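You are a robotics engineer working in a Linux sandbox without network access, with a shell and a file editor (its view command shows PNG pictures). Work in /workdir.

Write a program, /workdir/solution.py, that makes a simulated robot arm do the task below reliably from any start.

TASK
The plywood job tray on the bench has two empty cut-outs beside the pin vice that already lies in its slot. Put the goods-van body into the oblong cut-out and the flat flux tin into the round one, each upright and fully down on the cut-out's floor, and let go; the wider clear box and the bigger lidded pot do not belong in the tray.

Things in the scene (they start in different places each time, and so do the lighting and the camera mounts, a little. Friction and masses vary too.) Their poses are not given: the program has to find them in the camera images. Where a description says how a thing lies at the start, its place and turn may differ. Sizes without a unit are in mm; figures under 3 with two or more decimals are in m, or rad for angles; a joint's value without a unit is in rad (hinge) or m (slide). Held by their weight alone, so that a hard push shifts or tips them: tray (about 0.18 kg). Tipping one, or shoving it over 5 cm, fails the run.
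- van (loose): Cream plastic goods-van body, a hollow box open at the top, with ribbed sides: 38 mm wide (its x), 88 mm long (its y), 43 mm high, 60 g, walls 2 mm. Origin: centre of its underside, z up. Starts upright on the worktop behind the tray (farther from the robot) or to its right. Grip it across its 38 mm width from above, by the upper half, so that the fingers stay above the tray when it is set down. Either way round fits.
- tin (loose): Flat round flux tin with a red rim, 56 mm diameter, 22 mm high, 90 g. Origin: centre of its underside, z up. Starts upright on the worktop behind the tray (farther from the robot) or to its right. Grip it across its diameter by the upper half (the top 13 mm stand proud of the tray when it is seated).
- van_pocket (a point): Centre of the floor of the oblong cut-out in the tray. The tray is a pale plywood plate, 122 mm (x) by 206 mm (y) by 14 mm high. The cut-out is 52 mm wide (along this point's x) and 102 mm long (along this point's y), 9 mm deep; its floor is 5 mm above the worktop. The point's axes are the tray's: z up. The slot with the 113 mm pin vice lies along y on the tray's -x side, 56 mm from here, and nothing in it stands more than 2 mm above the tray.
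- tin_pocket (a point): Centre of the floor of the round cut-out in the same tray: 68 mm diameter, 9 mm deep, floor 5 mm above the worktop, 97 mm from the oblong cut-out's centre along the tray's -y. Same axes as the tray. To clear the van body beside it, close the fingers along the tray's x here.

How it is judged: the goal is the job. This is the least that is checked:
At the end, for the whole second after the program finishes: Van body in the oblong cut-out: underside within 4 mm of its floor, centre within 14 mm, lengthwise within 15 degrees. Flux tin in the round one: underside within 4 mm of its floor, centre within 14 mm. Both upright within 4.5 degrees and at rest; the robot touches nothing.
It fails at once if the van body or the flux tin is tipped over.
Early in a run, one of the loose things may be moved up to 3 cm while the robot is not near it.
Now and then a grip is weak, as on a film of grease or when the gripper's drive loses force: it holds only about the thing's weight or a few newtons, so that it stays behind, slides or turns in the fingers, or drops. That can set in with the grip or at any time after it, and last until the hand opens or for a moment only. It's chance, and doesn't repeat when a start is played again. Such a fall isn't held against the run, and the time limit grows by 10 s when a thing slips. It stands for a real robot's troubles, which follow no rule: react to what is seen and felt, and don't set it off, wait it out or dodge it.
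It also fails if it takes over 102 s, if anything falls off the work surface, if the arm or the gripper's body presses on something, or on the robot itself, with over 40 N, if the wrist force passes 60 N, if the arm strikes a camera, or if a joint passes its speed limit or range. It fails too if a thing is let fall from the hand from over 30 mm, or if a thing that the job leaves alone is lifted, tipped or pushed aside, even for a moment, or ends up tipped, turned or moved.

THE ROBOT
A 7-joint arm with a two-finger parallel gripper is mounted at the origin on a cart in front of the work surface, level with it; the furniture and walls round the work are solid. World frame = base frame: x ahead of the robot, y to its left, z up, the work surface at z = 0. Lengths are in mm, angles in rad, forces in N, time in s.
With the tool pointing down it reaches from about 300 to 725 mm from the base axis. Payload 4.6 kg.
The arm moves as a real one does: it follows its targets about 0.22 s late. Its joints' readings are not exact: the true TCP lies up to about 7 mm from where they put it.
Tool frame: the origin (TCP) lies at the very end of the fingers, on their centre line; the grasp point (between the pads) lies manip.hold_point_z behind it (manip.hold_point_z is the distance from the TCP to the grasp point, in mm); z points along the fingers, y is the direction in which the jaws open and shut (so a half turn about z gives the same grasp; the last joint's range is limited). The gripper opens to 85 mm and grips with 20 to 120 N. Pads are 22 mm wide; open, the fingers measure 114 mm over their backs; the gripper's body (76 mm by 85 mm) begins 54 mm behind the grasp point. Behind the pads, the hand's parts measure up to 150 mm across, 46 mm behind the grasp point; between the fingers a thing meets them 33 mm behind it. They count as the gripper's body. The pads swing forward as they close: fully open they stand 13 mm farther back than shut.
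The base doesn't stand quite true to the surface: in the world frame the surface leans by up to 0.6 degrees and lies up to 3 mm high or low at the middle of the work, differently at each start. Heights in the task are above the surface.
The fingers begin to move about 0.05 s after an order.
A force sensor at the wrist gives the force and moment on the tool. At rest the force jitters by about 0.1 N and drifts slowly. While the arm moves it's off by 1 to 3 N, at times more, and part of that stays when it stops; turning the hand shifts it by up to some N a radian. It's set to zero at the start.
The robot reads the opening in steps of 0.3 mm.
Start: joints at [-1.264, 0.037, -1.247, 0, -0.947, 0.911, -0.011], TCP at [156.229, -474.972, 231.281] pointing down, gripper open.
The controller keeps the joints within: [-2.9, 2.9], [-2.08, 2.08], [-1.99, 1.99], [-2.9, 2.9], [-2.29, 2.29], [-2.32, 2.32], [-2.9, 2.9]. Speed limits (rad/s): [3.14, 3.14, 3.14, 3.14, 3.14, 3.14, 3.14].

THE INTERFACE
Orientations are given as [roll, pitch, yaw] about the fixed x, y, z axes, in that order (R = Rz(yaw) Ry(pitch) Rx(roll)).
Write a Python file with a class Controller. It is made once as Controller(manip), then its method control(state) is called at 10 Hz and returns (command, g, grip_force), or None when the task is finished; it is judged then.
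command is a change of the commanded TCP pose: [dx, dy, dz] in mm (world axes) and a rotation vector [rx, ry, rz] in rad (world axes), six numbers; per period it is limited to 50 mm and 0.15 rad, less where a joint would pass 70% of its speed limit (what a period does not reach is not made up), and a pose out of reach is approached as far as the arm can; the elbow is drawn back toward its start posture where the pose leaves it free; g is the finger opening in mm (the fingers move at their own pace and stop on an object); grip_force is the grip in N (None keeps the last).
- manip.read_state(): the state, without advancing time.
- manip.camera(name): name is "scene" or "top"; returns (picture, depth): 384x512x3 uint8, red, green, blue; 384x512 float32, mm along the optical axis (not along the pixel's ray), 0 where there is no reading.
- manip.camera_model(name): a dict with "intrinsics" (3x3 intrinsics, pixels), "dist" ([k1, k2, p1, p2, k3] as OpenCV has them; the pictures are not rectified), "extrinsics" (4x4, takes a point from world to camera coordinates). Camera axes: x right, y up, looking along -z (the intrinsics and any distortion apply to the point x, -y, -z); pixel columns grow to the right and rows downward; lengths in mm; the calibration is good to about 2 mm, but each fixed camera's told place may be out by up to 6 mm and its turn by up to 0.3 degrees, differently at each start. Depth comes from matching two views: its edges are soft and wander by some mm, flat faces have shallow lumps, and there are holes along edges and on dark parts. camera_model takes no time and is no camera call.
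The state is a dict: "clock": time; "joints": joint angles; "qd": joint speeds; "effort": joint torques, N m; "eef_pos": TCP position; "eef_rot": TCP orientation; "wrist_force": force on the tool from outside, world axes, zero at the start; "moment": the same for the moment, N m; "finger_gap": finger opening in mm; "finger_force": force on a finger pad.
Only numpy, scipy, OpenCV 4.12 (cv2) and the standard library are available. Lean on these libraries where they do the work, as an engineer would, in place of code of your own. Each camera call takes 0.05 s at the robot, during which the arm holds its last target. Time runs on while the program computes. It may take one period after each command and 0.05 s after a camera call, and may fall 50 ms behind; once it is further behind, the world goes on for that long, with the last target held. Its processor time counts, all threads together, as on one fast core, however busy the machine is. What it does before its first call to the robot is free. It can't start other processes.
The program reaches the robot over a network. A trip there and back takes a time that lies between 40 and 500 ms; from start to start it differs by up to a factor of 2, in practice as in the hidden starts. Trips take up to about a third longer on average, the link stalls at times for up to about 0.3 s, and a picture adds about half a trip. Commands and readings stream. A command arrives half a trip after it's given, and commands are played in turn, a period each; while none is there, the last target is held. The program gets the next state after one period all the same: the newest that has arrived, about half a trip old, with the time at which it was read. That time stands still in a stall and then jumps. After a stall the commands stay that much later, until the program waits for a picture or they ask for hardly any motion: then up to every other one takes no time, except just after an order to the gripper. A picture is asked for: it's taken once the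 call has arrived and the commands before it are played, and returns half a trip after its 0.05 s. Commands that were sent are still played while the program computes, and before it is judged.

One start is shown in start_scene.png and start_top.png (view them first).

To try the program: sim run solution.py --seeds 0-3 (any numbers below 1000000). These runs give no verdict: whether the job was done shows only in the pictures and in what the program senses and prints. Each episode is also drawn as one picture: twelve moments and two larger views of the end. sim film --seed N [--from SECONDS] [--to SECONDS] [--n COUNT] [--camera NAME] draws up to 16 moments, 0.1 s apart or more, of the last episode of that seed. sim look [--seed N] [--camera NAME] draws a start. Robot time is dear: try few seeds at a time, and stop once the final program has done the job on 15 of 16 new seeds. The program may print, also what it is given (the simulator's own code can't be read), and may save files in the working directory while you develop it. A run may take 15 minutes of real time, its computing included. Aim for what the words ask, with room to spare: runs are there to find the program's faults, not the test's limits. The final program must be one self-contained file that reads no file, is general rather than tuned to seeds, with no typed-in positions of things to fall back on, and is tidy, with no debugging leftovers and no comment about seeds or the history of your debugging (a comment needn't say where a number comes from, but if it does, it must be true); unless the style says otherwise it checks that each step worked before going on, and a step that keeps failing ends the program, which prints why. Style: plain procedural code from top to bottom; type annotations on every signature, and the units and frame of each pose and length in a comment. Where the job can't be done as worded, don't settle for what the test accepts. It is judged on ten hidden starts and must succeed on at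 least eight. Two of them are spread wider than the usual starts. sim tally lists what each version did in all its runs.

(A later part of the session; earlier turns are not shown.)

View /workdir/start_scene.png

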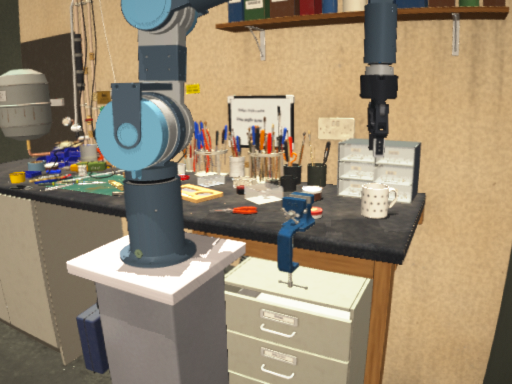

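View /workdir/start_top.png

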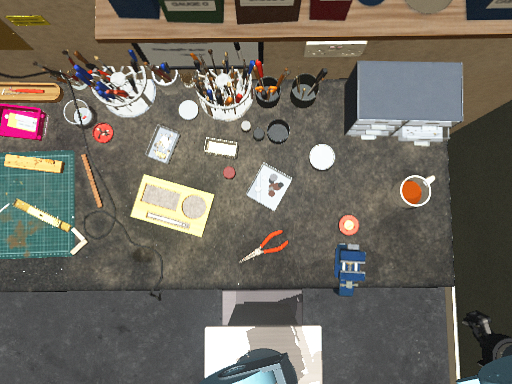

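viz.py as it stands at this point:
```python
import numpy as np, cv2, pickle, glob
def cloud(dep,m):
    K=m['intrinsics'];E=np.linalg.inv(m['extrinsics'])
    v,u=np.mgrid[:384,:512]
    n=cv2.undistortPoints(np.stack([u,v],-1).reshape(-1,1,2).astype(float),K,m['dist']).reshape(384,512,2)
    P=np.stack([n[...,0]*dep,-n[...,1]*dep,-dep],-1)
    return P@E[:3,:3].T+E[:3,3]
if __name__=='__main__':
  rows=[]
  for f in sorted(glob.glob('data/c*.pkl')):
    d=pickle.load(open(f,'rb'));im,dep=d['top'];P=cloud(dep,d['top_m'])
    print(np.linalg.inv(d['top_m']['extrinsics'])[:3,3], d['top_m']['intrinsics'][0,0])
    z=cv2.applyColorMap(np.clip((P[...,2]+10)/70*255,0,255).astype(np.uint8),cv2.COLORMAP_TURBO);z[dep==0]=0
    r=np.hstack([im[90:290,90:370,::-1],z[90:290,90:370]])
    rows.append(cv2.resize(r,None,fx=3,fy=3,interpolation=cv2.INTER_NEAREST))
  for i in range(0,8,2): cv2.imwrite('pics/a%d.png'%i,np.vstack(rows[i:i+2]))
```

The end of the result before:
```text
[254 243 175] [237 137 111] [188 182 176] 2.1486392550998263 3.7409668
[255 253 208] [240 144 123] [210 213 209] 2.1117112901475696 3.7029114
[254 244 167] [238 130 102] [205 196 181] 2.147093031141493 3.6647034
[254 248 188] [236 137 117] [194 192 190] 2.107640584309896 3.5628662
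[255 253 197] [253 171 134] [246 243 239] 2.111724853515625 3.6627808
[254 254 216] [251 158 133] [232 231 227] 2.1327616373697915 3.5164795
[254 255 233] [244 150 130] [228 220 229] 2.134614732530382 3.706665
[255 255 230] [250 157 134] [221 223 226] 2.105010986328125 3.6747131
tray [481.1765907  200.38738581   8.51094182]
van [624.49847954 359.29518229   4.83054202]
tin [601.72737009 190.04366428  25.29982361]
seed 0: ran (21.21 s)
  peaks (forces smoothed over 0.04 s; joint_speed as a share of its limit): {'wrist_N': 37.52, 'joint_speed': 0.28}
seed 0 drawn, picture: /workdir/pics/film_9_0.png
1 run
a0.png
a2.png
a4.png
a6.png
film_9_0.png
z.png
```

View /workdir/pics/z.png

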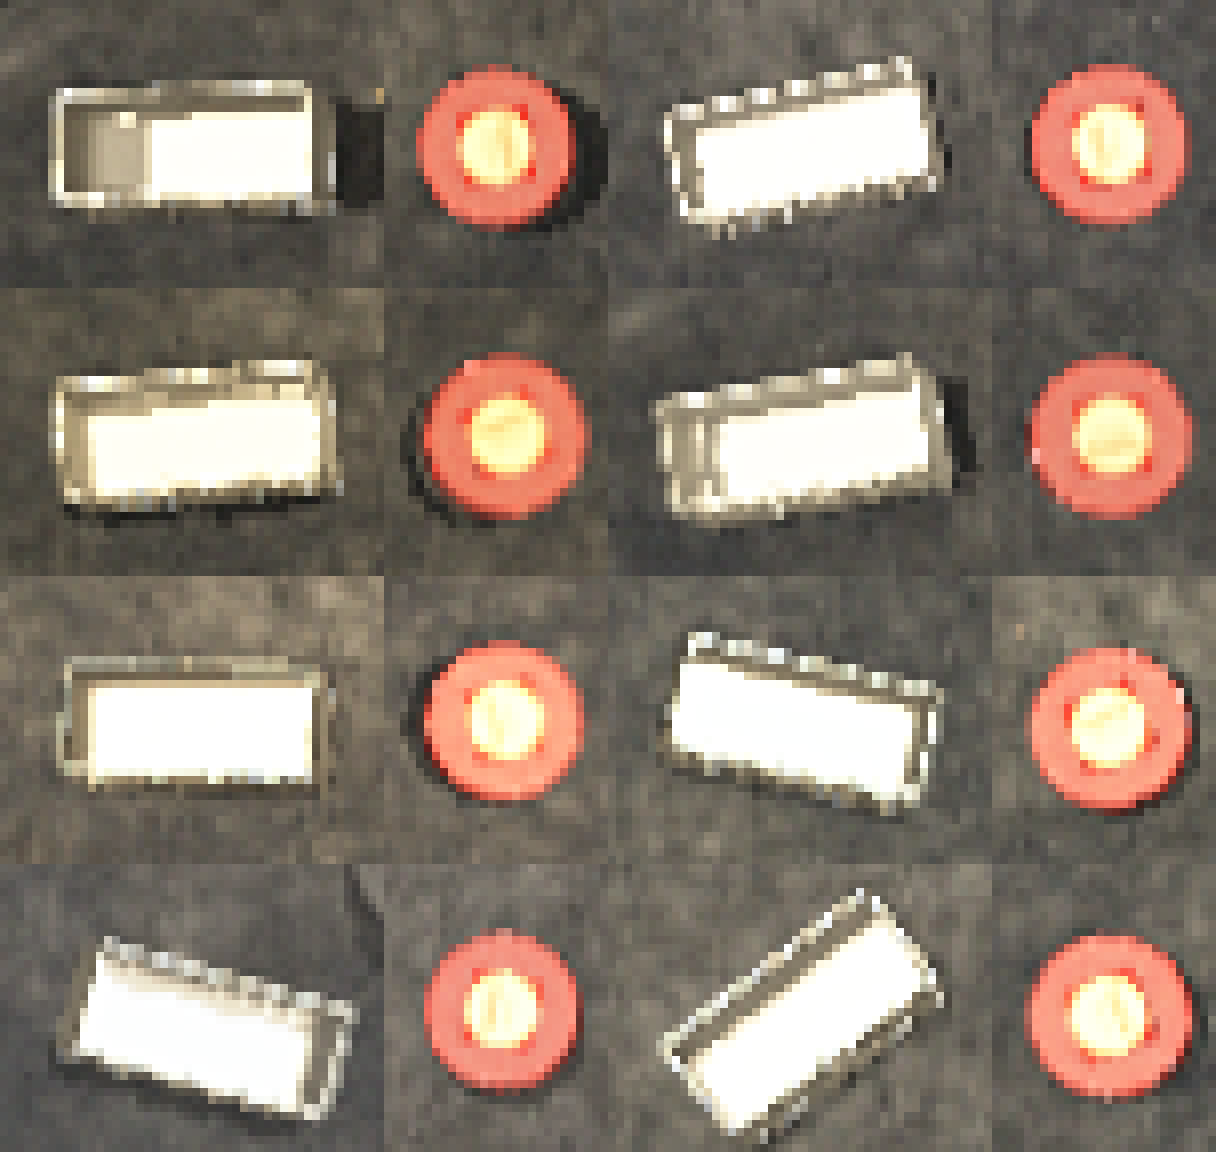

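```bash
cd /workdir; cat > v1.py <<'E'
from viz import *
np.set_printoptions(precision=2,suppress=True,linewidth=200)
log,pics=pickle.load(open('data/ex1.pkl','rb'))
for i,(st,p,r,g) in enumerate(log):
    if i<50 and i%2==0 or i>len(log)-85: print(i,round(st['clock'],2),p,st['eef_pos']-p,st['wrist_force'],st['moment'],g,round(st['finger_gap'],1),round(st['finger_force'],1))
print(log[60][0]['joints'])
out=[]
for a,b,st,mt,ms in pics:
    print(st['eef_pos'],st['eef_rot'],st['wrist_force'])
    out.append(np.hstack([cv2.resize(a[0][130:270,120:280,::-1],None,fx=3,fy=3,interpolation=cv2.INTER_CUBIC),cv2.resize(b[0][100:240,140:260,::-1],None,fx=3,fy=3,interpolation=cv2.INTER_CUBIC)]))
cv2.imwrite('pics/z.png',np.vstack([np.hstack(out[i:i+2]) for i in range(0,6,2)]))
E
python3 v1.py
```

View /workdir/pics/z.png

View /workdir/pics/film_9_0.png

```text
0 0.0 [ 156.2  -474.78  231.02] [0. 0. 0.] [0. 0. 0.] [-0. -0. -0.] 85 85.4 0.0
2 0.12 [ 156.2  -474.78  231.02] [ 0.    0.01 -0.01] [ 0.06 -0.07  0.1 ] [-0.01 -0.01  0.01] 85 85.4 0.0
4 0.33 [ 156.2  -474.78  231.02] [-0.01  0.01 -0.01] [-0.05  0.16  0.03] [-0.01  0.   -0.01] 85 84.9 0.0
6 0.53 [ 156.2  -474.78  231.02] [ 0.    0.   -0.01] [-0.04 -0.01 -0.16] [0. 0. 0.] 85 84.9 0.0
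8 1.31 [ 162.41 -466.5   230.23] [-6.21 -8.27  0.78] [-0.   0.1  0.2] [ 0.01 -0.01 -0.01] 0 84.9 0.0
10 1.51 [ 179.36 -443.92  228.08] [-21.9  -29.5    3.02] [ 0.16 -0.08 -0.18] [-0.02  0.01  0.  ] 0 59.8 0.0
12 1.71 [ 204.53 -410.39  224.87] [-38.13 -51.23   5.14] [ 0.12 -0.13 -0.06] [-0.03  0.02  0.  ] 0 29.1 0.0
14 1.91 [ 235.38 -369.29  220.95] [-50.58 -68.41   6.92] [ 0.26 -0.69  0.14] [-0.01  0.01 -0.01] 0 0.3 0.0
16 2.11 [ 269.4  -323.98  216.62] [-58.52 -79.68   8.1 ] [ 0.02 -0.09  0.3 ] [-0.02 -0.01 -0.  ] 0 0.0 0.0
18 2.31 [ 304.04 -277.83  212.21] [-61.88 -84.74   8.59] [0.12 0.62 0.92] [-0.01 -0.03 -0.01] 0 0.0 0.0
20 2.51 [ 336.79 -234.2   208.04] [-60.75 -83.53   8.4 ] [-0.3  -0.89 -0.84] [-0.01 -0.02 -0.  ] 0 0.0 0.0
22 2.71 [ 365.12 -196.47  204.44] [-55.16 -76.04   7.61] [ 0.61  0.46 -0.79] [-0.   -0.04 -0.  ] 0 0.0 0.0
24 2.91 [ 386.49 -167.99  201.72] [-45.46 -61.89   6.37] [ 1.44 -0.75 -0.21] [-0.   -0.05  0.  ] 0 0.0 0.0
26 3.11 [ 398.39 -152.14  200.2 ] [-31.42 -41.28   3.84] [ 2.    0.75 -0.15] [ 0.01 -0.06 -0.  ] 0 0.0 0.0
28 3.31 [ 400.18 -147.15  198.75] [-13.69 -19.91   2.67] [ 2.   -0.79 -0.37] [ 0.01 -0.06 -0.  ] 0 0.0 0.0
30 3.51 [ 401.48 -126.3   189.63] [ -4.71 -27.04  10.52] [ 1.78 -0.15 -0.49] [ 0.01 -0.05 -0.01] 0 0.0 0.0
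32 3.71 [403.77 -89.64 173.59] [ -3.4  -53.35  23.48] [ 1.23 -1.38  0.03] [-0.04 -0.06  0.01] 0 0.0 0.0
34 3.91 [406.72 -42.46 152.95] [ -4.24 -76.5   33.67] [ 1.9  -0.68 -0.39] [-0.01 -0.05 -0.01] 0 0.0 0.0
36 4.11 [410.  10. 130.] [ -4.64 -91.32  40.24] [ 1.86 -0.96  0.48] [-0.02 -0.06 -0.02] 0 0.0 0.0
38 4.31 [413.28  62.46 107.05] [ -5.42 -96.55  42.4 ] [ 1.4  -0.51 -0.65] [-0.01 -0.04  0.01] 0 0.0 0.0
40 4.51 [416.23 109.64  86.41] [ -4.67 -92.26  40.9 ] [ 1.76 -0.46 -0.57] [-0.02 -0.05 -0.01] 0 0.0 0.0
42 4.71 [418.52 146.3   70.37] [ -3.84 -78.1   34.69] [ 0.95 -1.24  0.29] [-0.   -0.05 -0.  ] 0 0.0 0.0
44 4.91 [419.82 167.15  61.25] [ -3.   -54.1   23.83] [ 2.31 -0.57 -0.03] [ 0.   -0.07  0.01] 0 0.0 0.0
46 5.11 [420. 170.  60.] [ -2.14 -23.38   9.76] [ 0.54 -0.37 -0.74] [ 0.02 -0.05  0.  ] 0 0.0 0.0
48 5.31 [420. 170.  60.] [-0.7  -5.68  2.38] [ 1.57 -0.54 -0.76] [ 0.02 -0.06  0.01] 0 0.0 0.0
81 10.37 [420. 170.  40.] [-0.17 -0.36  0.37] [ 1.12 -1.62 -2.11] [ 0.41 -0.03  0.02] 40 40.0 0.0
82 10.47 [420. 170.  40.] [-0.08 -0.29  0.32] [ 1.51 -1.43 -2.04] [ 0.42 -0.03  0.01] 40 40.0 0.0
83 10.57 [420. 170.  40.] [-0.04 -0.26  0.31] [ 1.2  -1.73 -2.2 ] [ 0.41 -0.02  0.01] 40 40.0 0.0
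84 10.67 [420. 170.  40.] [-0.01 -0.24  0.28] [ 1.44 -1.5  -2.13] [ 0.41 -0.02  0.02] 40 40.0 0.0
85 11.35 [420.   170.    39.72] [ 0.04 -0.19  0.54] [ 1.33 -1.53 -2.22] [ 0.41 -0.02  0.  ] 0 40.0 0.0
86 11.45 [420.   170.    38.96] [ 0.04 -0.2   1.3 ] [ 1.17 -1.45 -2.14] [ 0.42 -0.03  0.01] 0 40.0 0.0
87 11.55 [420.   170.    37.84] [0.45 0.05 2.49] [ 1.47 -1.22 -2.26] [ 0.43 -0.01  0.02] 0 28.0 0.0
88 11.65 [420.   170.    36.48] [ 0.93 -0.01  3.82] [ 1.49 -1.21 -1.87] [ 0.41 -0.03  0.01] 0 13.1 0.0
89 11.75 [420. 170.  35.] [ 0.54 -0.1   4.5 ] [ 1.51 -1.79 -2.03] [ 0.4  -0.01  0.01] 0 0.3 0.0
90 11.85 [420.   170.    33.52] [ 0.44 -0.35  5.01] [ 1.03 -1.43 -1.57] [ 0.37 -0.02  0.03] 0 0.0 0.0
91 11.95 [420.   170.    32.16] [ 0.34 -0.7   5.09] [ 2.26 -1.28 -2.09] [ 0.32 -0.04  0.02] 0 0.0 0.0
92 12.05 [420.   170.    31.04] [ 0.03 -0.96  4.65] [ 1.26 -0.52 -1.92] [ 0.25 -0.05  0.02] 0 0.0 0.0
93 12.15 [420.   170.    30.28] [-0.41 -1.05  3.77] [ 1.99 -0.83 -1.15] [ 0.19 -0.05  0.01] 0 0.0 0.0
94 12.25 [420. 170.  30.] [-0.83 -0.9   2.54] [ 1.47  0.01 -0.74] [ 0.13 -0.04  0.01] 0 0.0 0.0
95 12.35 [420. 170.  30.] [-1.09 -0.47  1.39] [ 1.77 -0.27 -0.67] [ 0.07 -0.05  0.  ] 0 0.0 0.0
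96 12.45 [420. 170.  30.] [-1.04  0.13  0.74] [ 0.75 -0.54  0.2 ] [ 0.03 -0.05 -0.01] 0 0.0 0.0
97 12.55 [420. 170.  30.] [-0.68  0.48  0.55] [ 1.33 -0.26  0.29] [ 0.01 -0.05  0.01] 0 0.0 0.0
98 12.65 [420. 170.  30.] [-0.15  0.02  0.47] [ 1.48 -0.38  0.16] [ 0.01 -0.06  0.01] 0 0.0 0.0
99 12.75 [420. 170.  30.] [ 0.09 -0.43  0.37] [ 1.12 -0.54  0.17] [-0.   -0.06 -0.01] 0 0.0 0.0
100 12.85 [420. 170.  30.] [-0.04 -0.39  0.28] [ 1.23 -0.35  0.01] [ 0.02 -0.04 -0.  ] 0 0.0 0.0
101 12.95 [420. 170.  30.] [-0.22 -0.35  0.23] [ 1.24 -0.38 -0.05] [ 0.01 -0.06 -0.01] 0 0.0 0.0
102 13.05 [420. 170.  30.] [-0.35 -0.38  0.19] [ 1.37 -0.44  0.02] [-0.   -0.06  0.02] 0 0.0 0.0
103 13.15 [420. 170.  30.] [-0.16 -0.3   0.21] [ 1.65 -0.49 -0.01] [ 0.01 -0.05  0.01] 0 0.0 0.0
104 13.25 [420. 170.  30.] [ 0.05 -0.2   0.24] [ 1.41 -0.4   0.16] [ 0.01 -0.05 -0.  ] 0 0.0 0.0
105 13.35 [420.  170.   29.6] [ 0.18 -0.15  0.64] [ 1.42 -0.45  0.13] [-0.01 -0.05 -0.  ] 0 0.0 0.0
106 13.45 [420.  170.   29.2] [ 0.3  -0.1   1.05] [ 1.16 -0.29  0.14] [ 0.   -0.05  0.01] 0 0.0 0.0
107 13.55 [420.  170.   28.8] [ 0.22 -0.13  1.41] [ 1.28 -0.35 -0.02] [ 0.   -0.04  0.  ] 0 0.0 0.0
108 13.65 [420.  170.   28.4] [ 0.18 -0.14  1.65] [ 1.27 -0.21 -0.06] [-0.   -0.05  0.01] 0 0.0 0.0
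109 13.75 [420. 170.  28.] [ 0.18 -0.14  1.84] [ 1.1  -0.38  0.05] [ 0.   -0.06 -0.  ] 0 0.0 0.0
110 13.85 [420.  170.   27.6] [ 0.16 -0.15  2.01] [ 1.33 -0.38  0.01] [ 0.   -0.06  0.01] 0 0.0 0.0
111 13.95 [420.  170.   27.2] [ 0.07 -0.18  2.03] [ 1.   -0.31  0.16] [-0.   -0.06  0.01] 0 0.0 0.0
112 14.05 [420.  170.   26.8] [-0.11 -0.25  1.93] [ 1.07 -0.17 -0.  ] [ 0.01 -0.04  0.  ] 0 0.0 0.0
113 14.15 [420.  170.   26.4] [-0.24 -0.3   1.85] [ 1.17 -0.04  0.08] [ 0.01 -0.05 -0.01] 0 0.0 0.0
114 14.25 [420. 170.  26.] [-0.13 -0.26  1.8 ] [ 1.28 -0.4   0.18] [-0.   -0.06  0.  ] 0 0.0 0.0
115 14.35 [420.  170.   25.6] [-0.07 -0.24  1.78] [ 1.33 -0.49  0.19] [ 0.01 -0.04 -0.01] 0 0.0 0.0
116 14.45 [420.  170.   25.2] [-0.04 -0.22  1.75] [ 1.19 -0.47  0.02] [-0.01 -0.05 -0.  ] 0 0.0 0.0
117 14.55 [420.  170.   24.8] [-0.   -0.22  1.75] [ 1.28 -0.4   0.11] [-0.02 -0.06  0.  ] 0 0.0 0.0
118 14.65 [420.  170.   24.4] [ 0.01 -0.21  1.75] [ 1.24 -0.55  0.01] [ 0.   -0.04 -0.01] 0 0.0 0.0
119 14.75 [420. 170.  24.] [ 0.02 -0.21  1.74] [ 1.19 -0.58  0.07] [-0.   -0.05  0.01] 0 0.0 0.0
120 14.85 [420.  170.   23.6] [ 0.01 -0.2   1.74] [ 1.28 -0.61  0.03] [ 0.   -0.04 -0.  ] 0 0.0 0.0
121 14.95 [420.  170.   23.2] [ 0.04 -0.19  1.75] [ 1.24 -0.49 -0.15] [ 0.   -0.06 -0.01] 0 0.0 0.0
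122 15.05 [420.  170.   22.8] [ 0.03 -0.2   1.74] [ 1.36 -0.58  0.22] [-0.01 -0.05  0.  ] 0 0.0 0.0
123 15.15 [420.  170.   22.4] [ 0.03 -0.19  1.74] [ 0.94 -0.35  0.01] [-0.   -0.06  0.  ] 0 0.0 0.0
124 15.25 [420. 170.  22.] [ 0.04 -0.19  1.74] [ 1.34 -0.32  0.21] [ 0.   -0.06  0.01] 0 0.0 0.0
125 15.35 [420.  170.   21.6] [ 0.04 -0.2   1.74] [ 1.35 -0.69  0.18] [-0.   -0.05  0.  ] 0 0.0 0.0
126 15.45 [420.  170.   21.2] [ 0.03 -0.2   1.74] [ 1.52 -0.3   0.18] [ 0.   -0.05 -0.02] 0 0.0 0.0
127 15.55 [420.  170.   20.8] [ 0.04 -0.19  1.75] [ 1.28 -0.79 -0.12] [-0.02 -0.06  0.  ] 0 0.0 0.0
128 15.65 [420.  170.   20.4] [ 0.04 -0.19  1.74] [ 1.59 -0.78 -0.04] [-0.   -0.06  0.01] 0 0.0 0.0
129 15.75 [420. 170.  20.] [ 0.04 -0.19  1.74] [ 1.62 -0.59 -0.11] [ 0.   -0.06  0.  ] 0 0.0 0.0
130 15.85 [420.  170.   19.6] [ 0.04 -0.2   1.74] [ 1.38 -0.29  0.07] [-0.01 -0.06 -0.01] 0 0.0 0.0
131 15.95 [420.  170.   19.2] [ 0.03 -0.2   1.74] [ 1.44 -0.2   0.03] [ 0.01 -0.06 -0.01] 0 0.0 0.0
132 16.05 [420.  170.   18.8] [ 0.04 -0.19  1.74] [ 1.22 -0.47 -0.06] [ 0.   -0.06 -0.01] 0 0.0 0.0
133 16.15 [420.  170.   18.4] [ 0.09 -0.18  1.89] [ 0.19 -1.05  5.91] [-0.11  0.16 -0.  ] 0 0.0 3.0
134 16.25 [420. 170.  18.] [ 0.13 -0.16  2.16] [-1.28 -1.79 12.02] [-0.27  0.49 -0.01] 0 0.0 6.1
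135 16.35 [420. 170.  18.] [ 0.17 -0.14  2.04] [-2.73 -2.35 18.1 ] [-0.41  0.79  0.  ] 0 0.0 9.0
136 16.45 [420. 170.  18.] [ 0.22 -0.13  1.93] [-4.36 -3.13 23.93] [-0.54  1.09  0.01] 0 0.0 12.0
137 16.55 [420. 170.  18.] [ 0.27 -0.11  1.84] [-5.58 -3.45 28.54] [-0.65  1.32  0.  ] 0 0.0 14.2
138 16.65 [420. 170.  18.] [ 0.29 -0.1   1.79] [-6.14 -3.99 30.56] [-0.72  1.47  0.01] 0 0.0 15.2
139 16.75 [420. 170.  18.] [ 0.3  -0.1   1.76] [-6.69 -3.99 31.66] [-0.75  1.55  0.  ] 0 0.0 15.8
140 16.85 [420. 170.  18.] [ 0.31 -0.1   1.74] [-6.97 -4.18 32.51] [-0.79  1.62  0.  ] 0 0.0 16.2
141 16.95 [420. 170.  18.] [ 0.32 -0.1   1.72] [-7.15 -4.54 33.23] [-0.83  1.68 -0.  ] 0 0.0 16.6
142 17.05 [420. 170.  18.] [ 0.34 -0.08  1.72] [-7.46 -4.78 33.74] [-0.85  1.74  0.01] 0 0.0 16.9
143 17.15 [420. 170.  18.] [ 0.34 -0.08  1.7 ] [-8.03 -5.   34.27] [-0.88  1.8   0.01] 0 0.0 17.2
144 17.25 [420. 170.  18.] [ 0.35 -0.07  1.69] [-8.44 -4.74 34.94] [-0.91  1.86  0.  ] 0 0.0 17.5
145 17.35 [420.   170.    24.56] [ 0.36 -0.08 -4.89] [-8.26 -5.04 35.35] [-0.92  1.91 -0.01] 0 0.0 17.7
146 17.45 [420. 170.  39.] [  0.37  -0.07 -19.33] [-8.67 -5.09 36.16] [-0.96  1.97  0.  ] 0 0.0 18.0
147 17.55 [420.   170.    53.44] [  0.35  -0.08 -33.65] [-3.9  -2.83 20.49] [-0.53  1.04 -0.  ] 0 -0.0 10.4
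148 17.65 [420. 170.  60.] [  0.36  -0.02 -37.74] [ 1.53 -0.03 -1.35] [ 0.   -0.07 -0.  ] 0 0.0 0.0
149 17.75 [420. 170.  60.] [ -0.23  -0.21 -28.49] [ 1.11 -0.53 -0.69] [-0.01 -0.05 -0.  ] 85 0.0 0.0
150 17.85 [420. 170.  60.] [  0.17  -0.06 -16.46] [ 1.72  0.08 -0.32] [-0.   -0.06 -0.01] 85 0.0 0.0
151 17.95 [420. 170.  60.] [ 0.45  0.05 -7.36] [1.23 0.44 0.84] [-0.01 -0.04  0.  ] 85 12.0 0.0
152 18.05 [420. 170.  60.] [ 0.35  0.01 -2.94] [ 1.32 -0.45  0.34] [-0.   -0.06 -0.  ] 85 27.0 0.0
153 18.15 [420. 170.  60.] [ 0.12 -0.08 -1.18] [ 1.34 -0.47  0.02] [-0.   -0.06  0.  ] 85 41.9 0.0
154 18.25 [420. 170.  60.] [-0.01 -0.13 -0.45] [ 1.1  -0.61 -0.04] [-0.   -0.05 -0.  ] 85 56.9 0.0
155 18.35 [420. 170.  60.] [-0.04 -0.14 -0.11] [ 1.41 -0.5  -0.27] [-0.01 -0.05  0.01] 85 71.0 0.0
156 18.45 [420. 170.  60.] [-0.03 -0.14  0.06] [ 1.19 -0.55 -0.  ] [ 0.   -0.06 -0.  ] 85 84.1 0.0
157 18.55 [420. 170.  60.] [-0.01 -0.14  0.15] [ 1.46 -0.39 -0.14] [-0.01 -0.05  0.02] 85 84.9 0.0
158 18.65 [420. 170.  60.] [-0.02 -0.14  0.19] [ 1.44 -0.35 -0.41] [ 0.   -0.07  0.01] 85 84.9 0.0
159 18.75 [420. 170.  60.] [-0.02 -0.13  0.22] [ 1.42 -0.47 -0.25] [-0.   -0.05  0.  ] 85 84.9 0.0
160 18.85 [420. 170.  60.] [-0.04 -0.14  0.23] [ 1.41 -0.57 -0.09] [-0.01 -0.05 -0.01] 85 84.9 0.0
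161 18.95 [420. 170.  60.] [-0.05 -0.15  0.24] [ 1.41 -0.42 -0.27] [-0.   -0.05  0.  ] 85 84.9 0.0
162 19.05 [420. 170.  60.] [-0.06 -0.15  0.25] [ 1.57 -0.58 -0.14] [-0.01 -0.04 -0.01] 85 84.9 0.0
163 19.15 [420. 170.  60.] [-0.06 -0.15  0.26] [ 1.62 -0.48 -0.2 ] [-0.01 -0.06  0.  ] 85 84.9 0.0
164 19.25 [420. 170.  60.] [-0.07 -0.15  0.27] [ 1.41 -0.41 -0.13] [-0.01 -0.05  0.01] 85 84.9 0.0
[ 0.63  0.16 -1.56 -0.25 -0.89  0.71  2.22]
[ 156.2  -474.77  231.01] [-3.14  0.   -1.25] [ 0.09  0.01 -0.05]
[420.27 169.85  60.31] [-3.14 -0.   -1.57] [ 1.31 -0.57 -0.38]
[420.13 169.89  40.26] [-3.14 -0.35 -1.57] [ 1.33 -0.96 -1.5 ]
[420.23 170.02  40.21] [-3.14 -0.6  -1.57] [ 1.36 -1.53 -2.06]
[420.04 169.8   40.26] [ 3.14 -0.6  -1.57] [ 1.35 -1.64 -2.22]
[419.9  169.84  60.29] [ 3.14 -0.   -1.57] [ 1.45 -0.36 -0.12]
```

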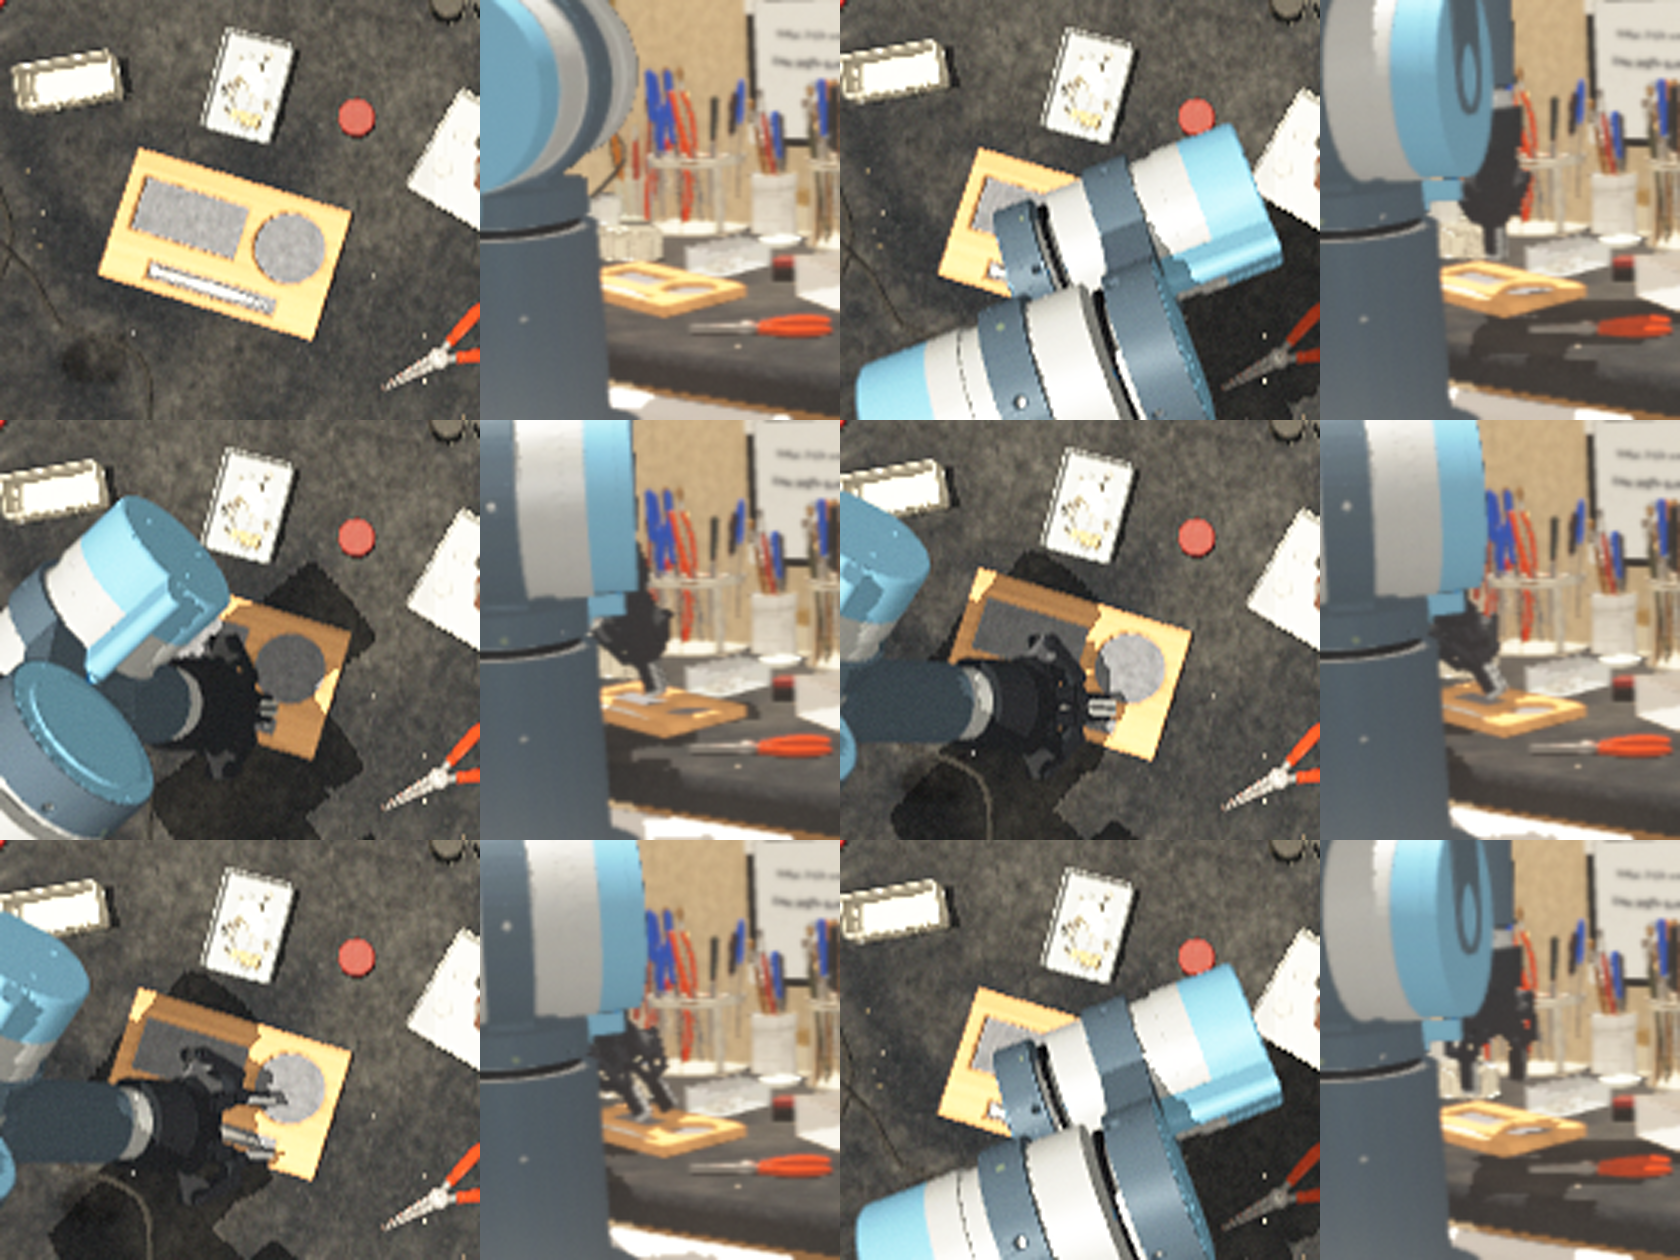

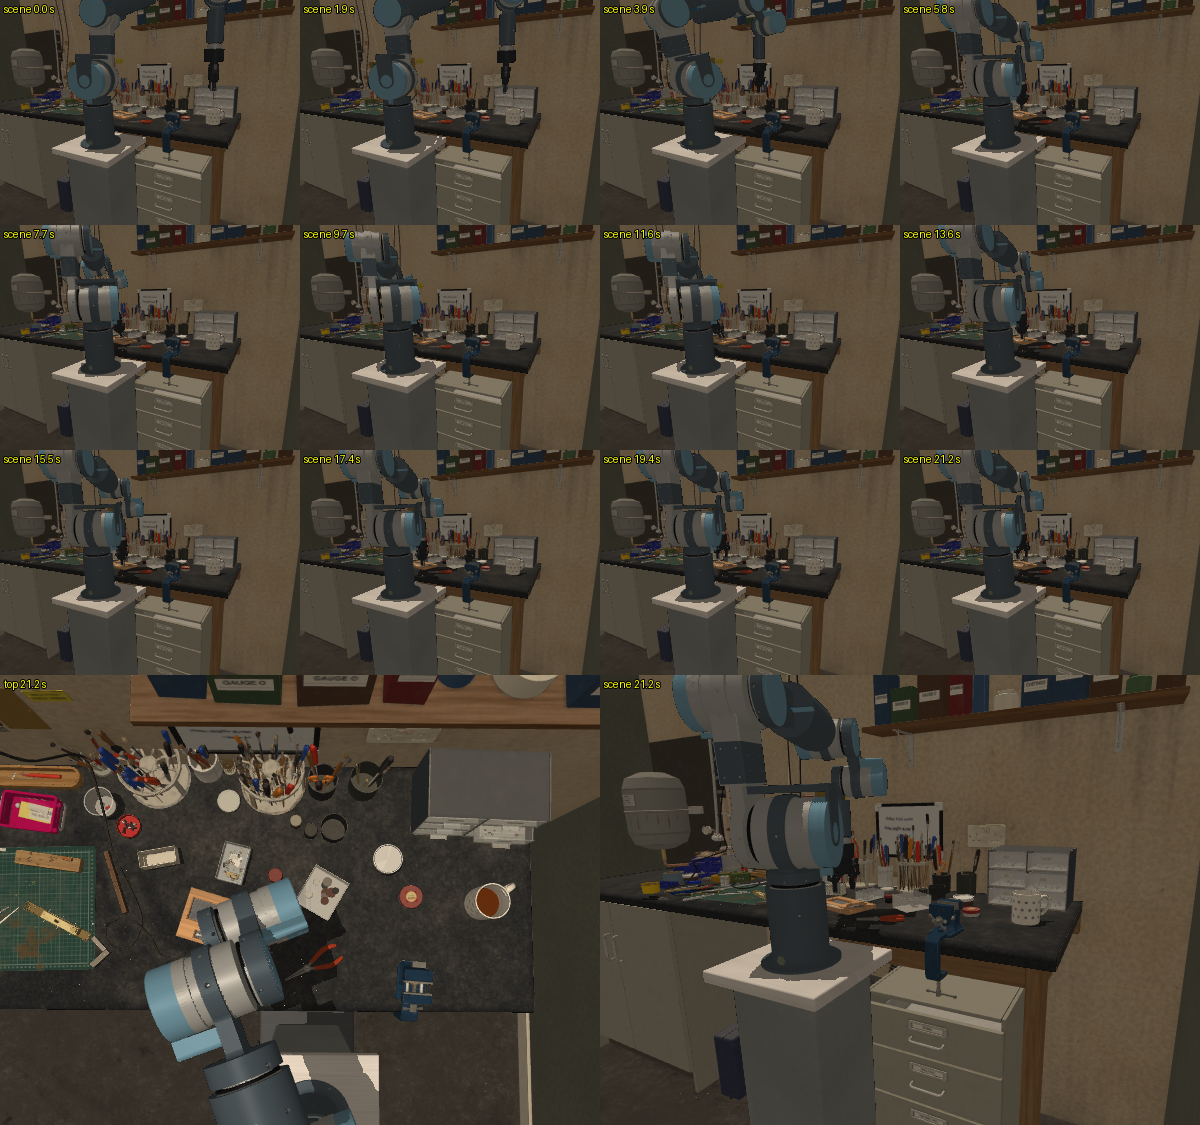

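```bash
cd /workdir; cat > g.py <<'E'
from viz import *
def rect(im,m,o,ex,ey,size):
    E=np.diag([1,-1,-1.])@m['extrinsics'][:3]
    H=np.c_[E[:,:3]@ex,E[:,:3]@ey,E@np.r_[o,1]]
    a,b=cv2.initUndistortRectifyMap(m['intrinsics'],m['dist'],np.linalg.inv(H),np.eye(3),size,cv2.CV_32FC1)
    return cv2.remap(im,a,b,cv2.INTER_LINEAR)
if __name__=='__main__':
  acc=[]
  for i in range(8):
    d=pickle.load(open('data/c%02d.pkl'%i,'rb'));im=d['top'][0].astype(np.float32);m=d['top_m']
    o=rect(im,m,[300,0,14],[.5,0,0],[0,.5,0],(600,800))
    f=o[...,0]-o[...,2]; n,l,s,c=cv2.connectedComponentsWithStats((f>55).astype(np.uint8)); k=1+s[1:,4].argmax()
    (cx,cy),(w,h),a=cv2.minAreaRect(np.argwhere(l==k)[:,::-1].astype(np.float32))
    if w>h: w,h,a=h,w,a-90
    c=np.array([300+cx/2,cy/2,14]);a=np.radians(a); print(c,w/2,h/2,np.degrees(a))
    ex=np.array([np.cos(a),np.sin(a),0]);ey=np.array([-np.sin(a),np.cos(a),0])
    acc.append(rect(im,m,c-80*ex-120*ey,ex/4,ey/4,(640,960)))
  A=np.mean(acc,0); f=A[...,0]-A[...,2]
  n,l,s,c=cv2.connectedComponentsWithStats((f<60).astype(np.uint8))
  for k in range(1,n): print(c[k]/4-[80,120],s[k,2:4]/4)
  cv2.imwrite('pics/z.png',A[...,::-1])
  log,pics=pickle.load(open('data/ex1.pkl','rb'))
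  from scipy.spatial.transform import Rotation as Ro
  out=[]
  for a,b,st,mt,ms in pics[2:5]:
    R=Ro.from_euler('xyz',st['eef_rot']).as_matrix()
    out.append(rect(a[0],mt,st['eef_pos']+R@[11,-60,-130],R[:,1]/3,R[:,2]/3,(360,960//2)))
  cv2.imwrite('pics/z2.png',np.hstack(out)[...,::-1])
E
python3 g.py
```

View /workdir/pics/z.png

View /workdir/pics/z2.png

```text
[479.22720337 201.53939819  14.        ] 127.70404815673828 210.76803588867188 -14.931419372558596
[455.11582947 186.51074219  14.        ] 126.8384780883789 209.53131103515625 -5.821800231933594
[400.10002136 179.25047302  14.        ] 127.53401947021484 210.6820526123047 16.037919998168945
[461.82897949 211.85040283  14.        ] 127.3039779663086 210.97596740722656 -16.882125854492188
[419.00074768 161.08016968  14.        ] 127.26603698730469 209.6077880859375 13.495734214782715
[454.29501343 221.14350891  14.        ] 126.11891174316406 208.86703491210938 -14.755165100097656
[407.63067627 178.01647949  14.        ] 126.27629852294922 209.7729034423828 15.035235404968263
[443.73254395 180.56845093  14.        ] 126.91252899169922 210.2104949951172 -9.3099365234375
[-0.30657265 -0.35333511] [160. 240.]
[ 12.81220156 -58.59252923] [65.25 65.25]
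[-42.91527037  -1.05116891] [ 16.5  121.75]
[12.78910385 37.91696038] [ 50.25 100.  ]
[ WARN:0@0.280] global loadsave.cpp:1063 imwrite_ Unsupported depth image for selected encoder is fallbacked to CV_8U.
```

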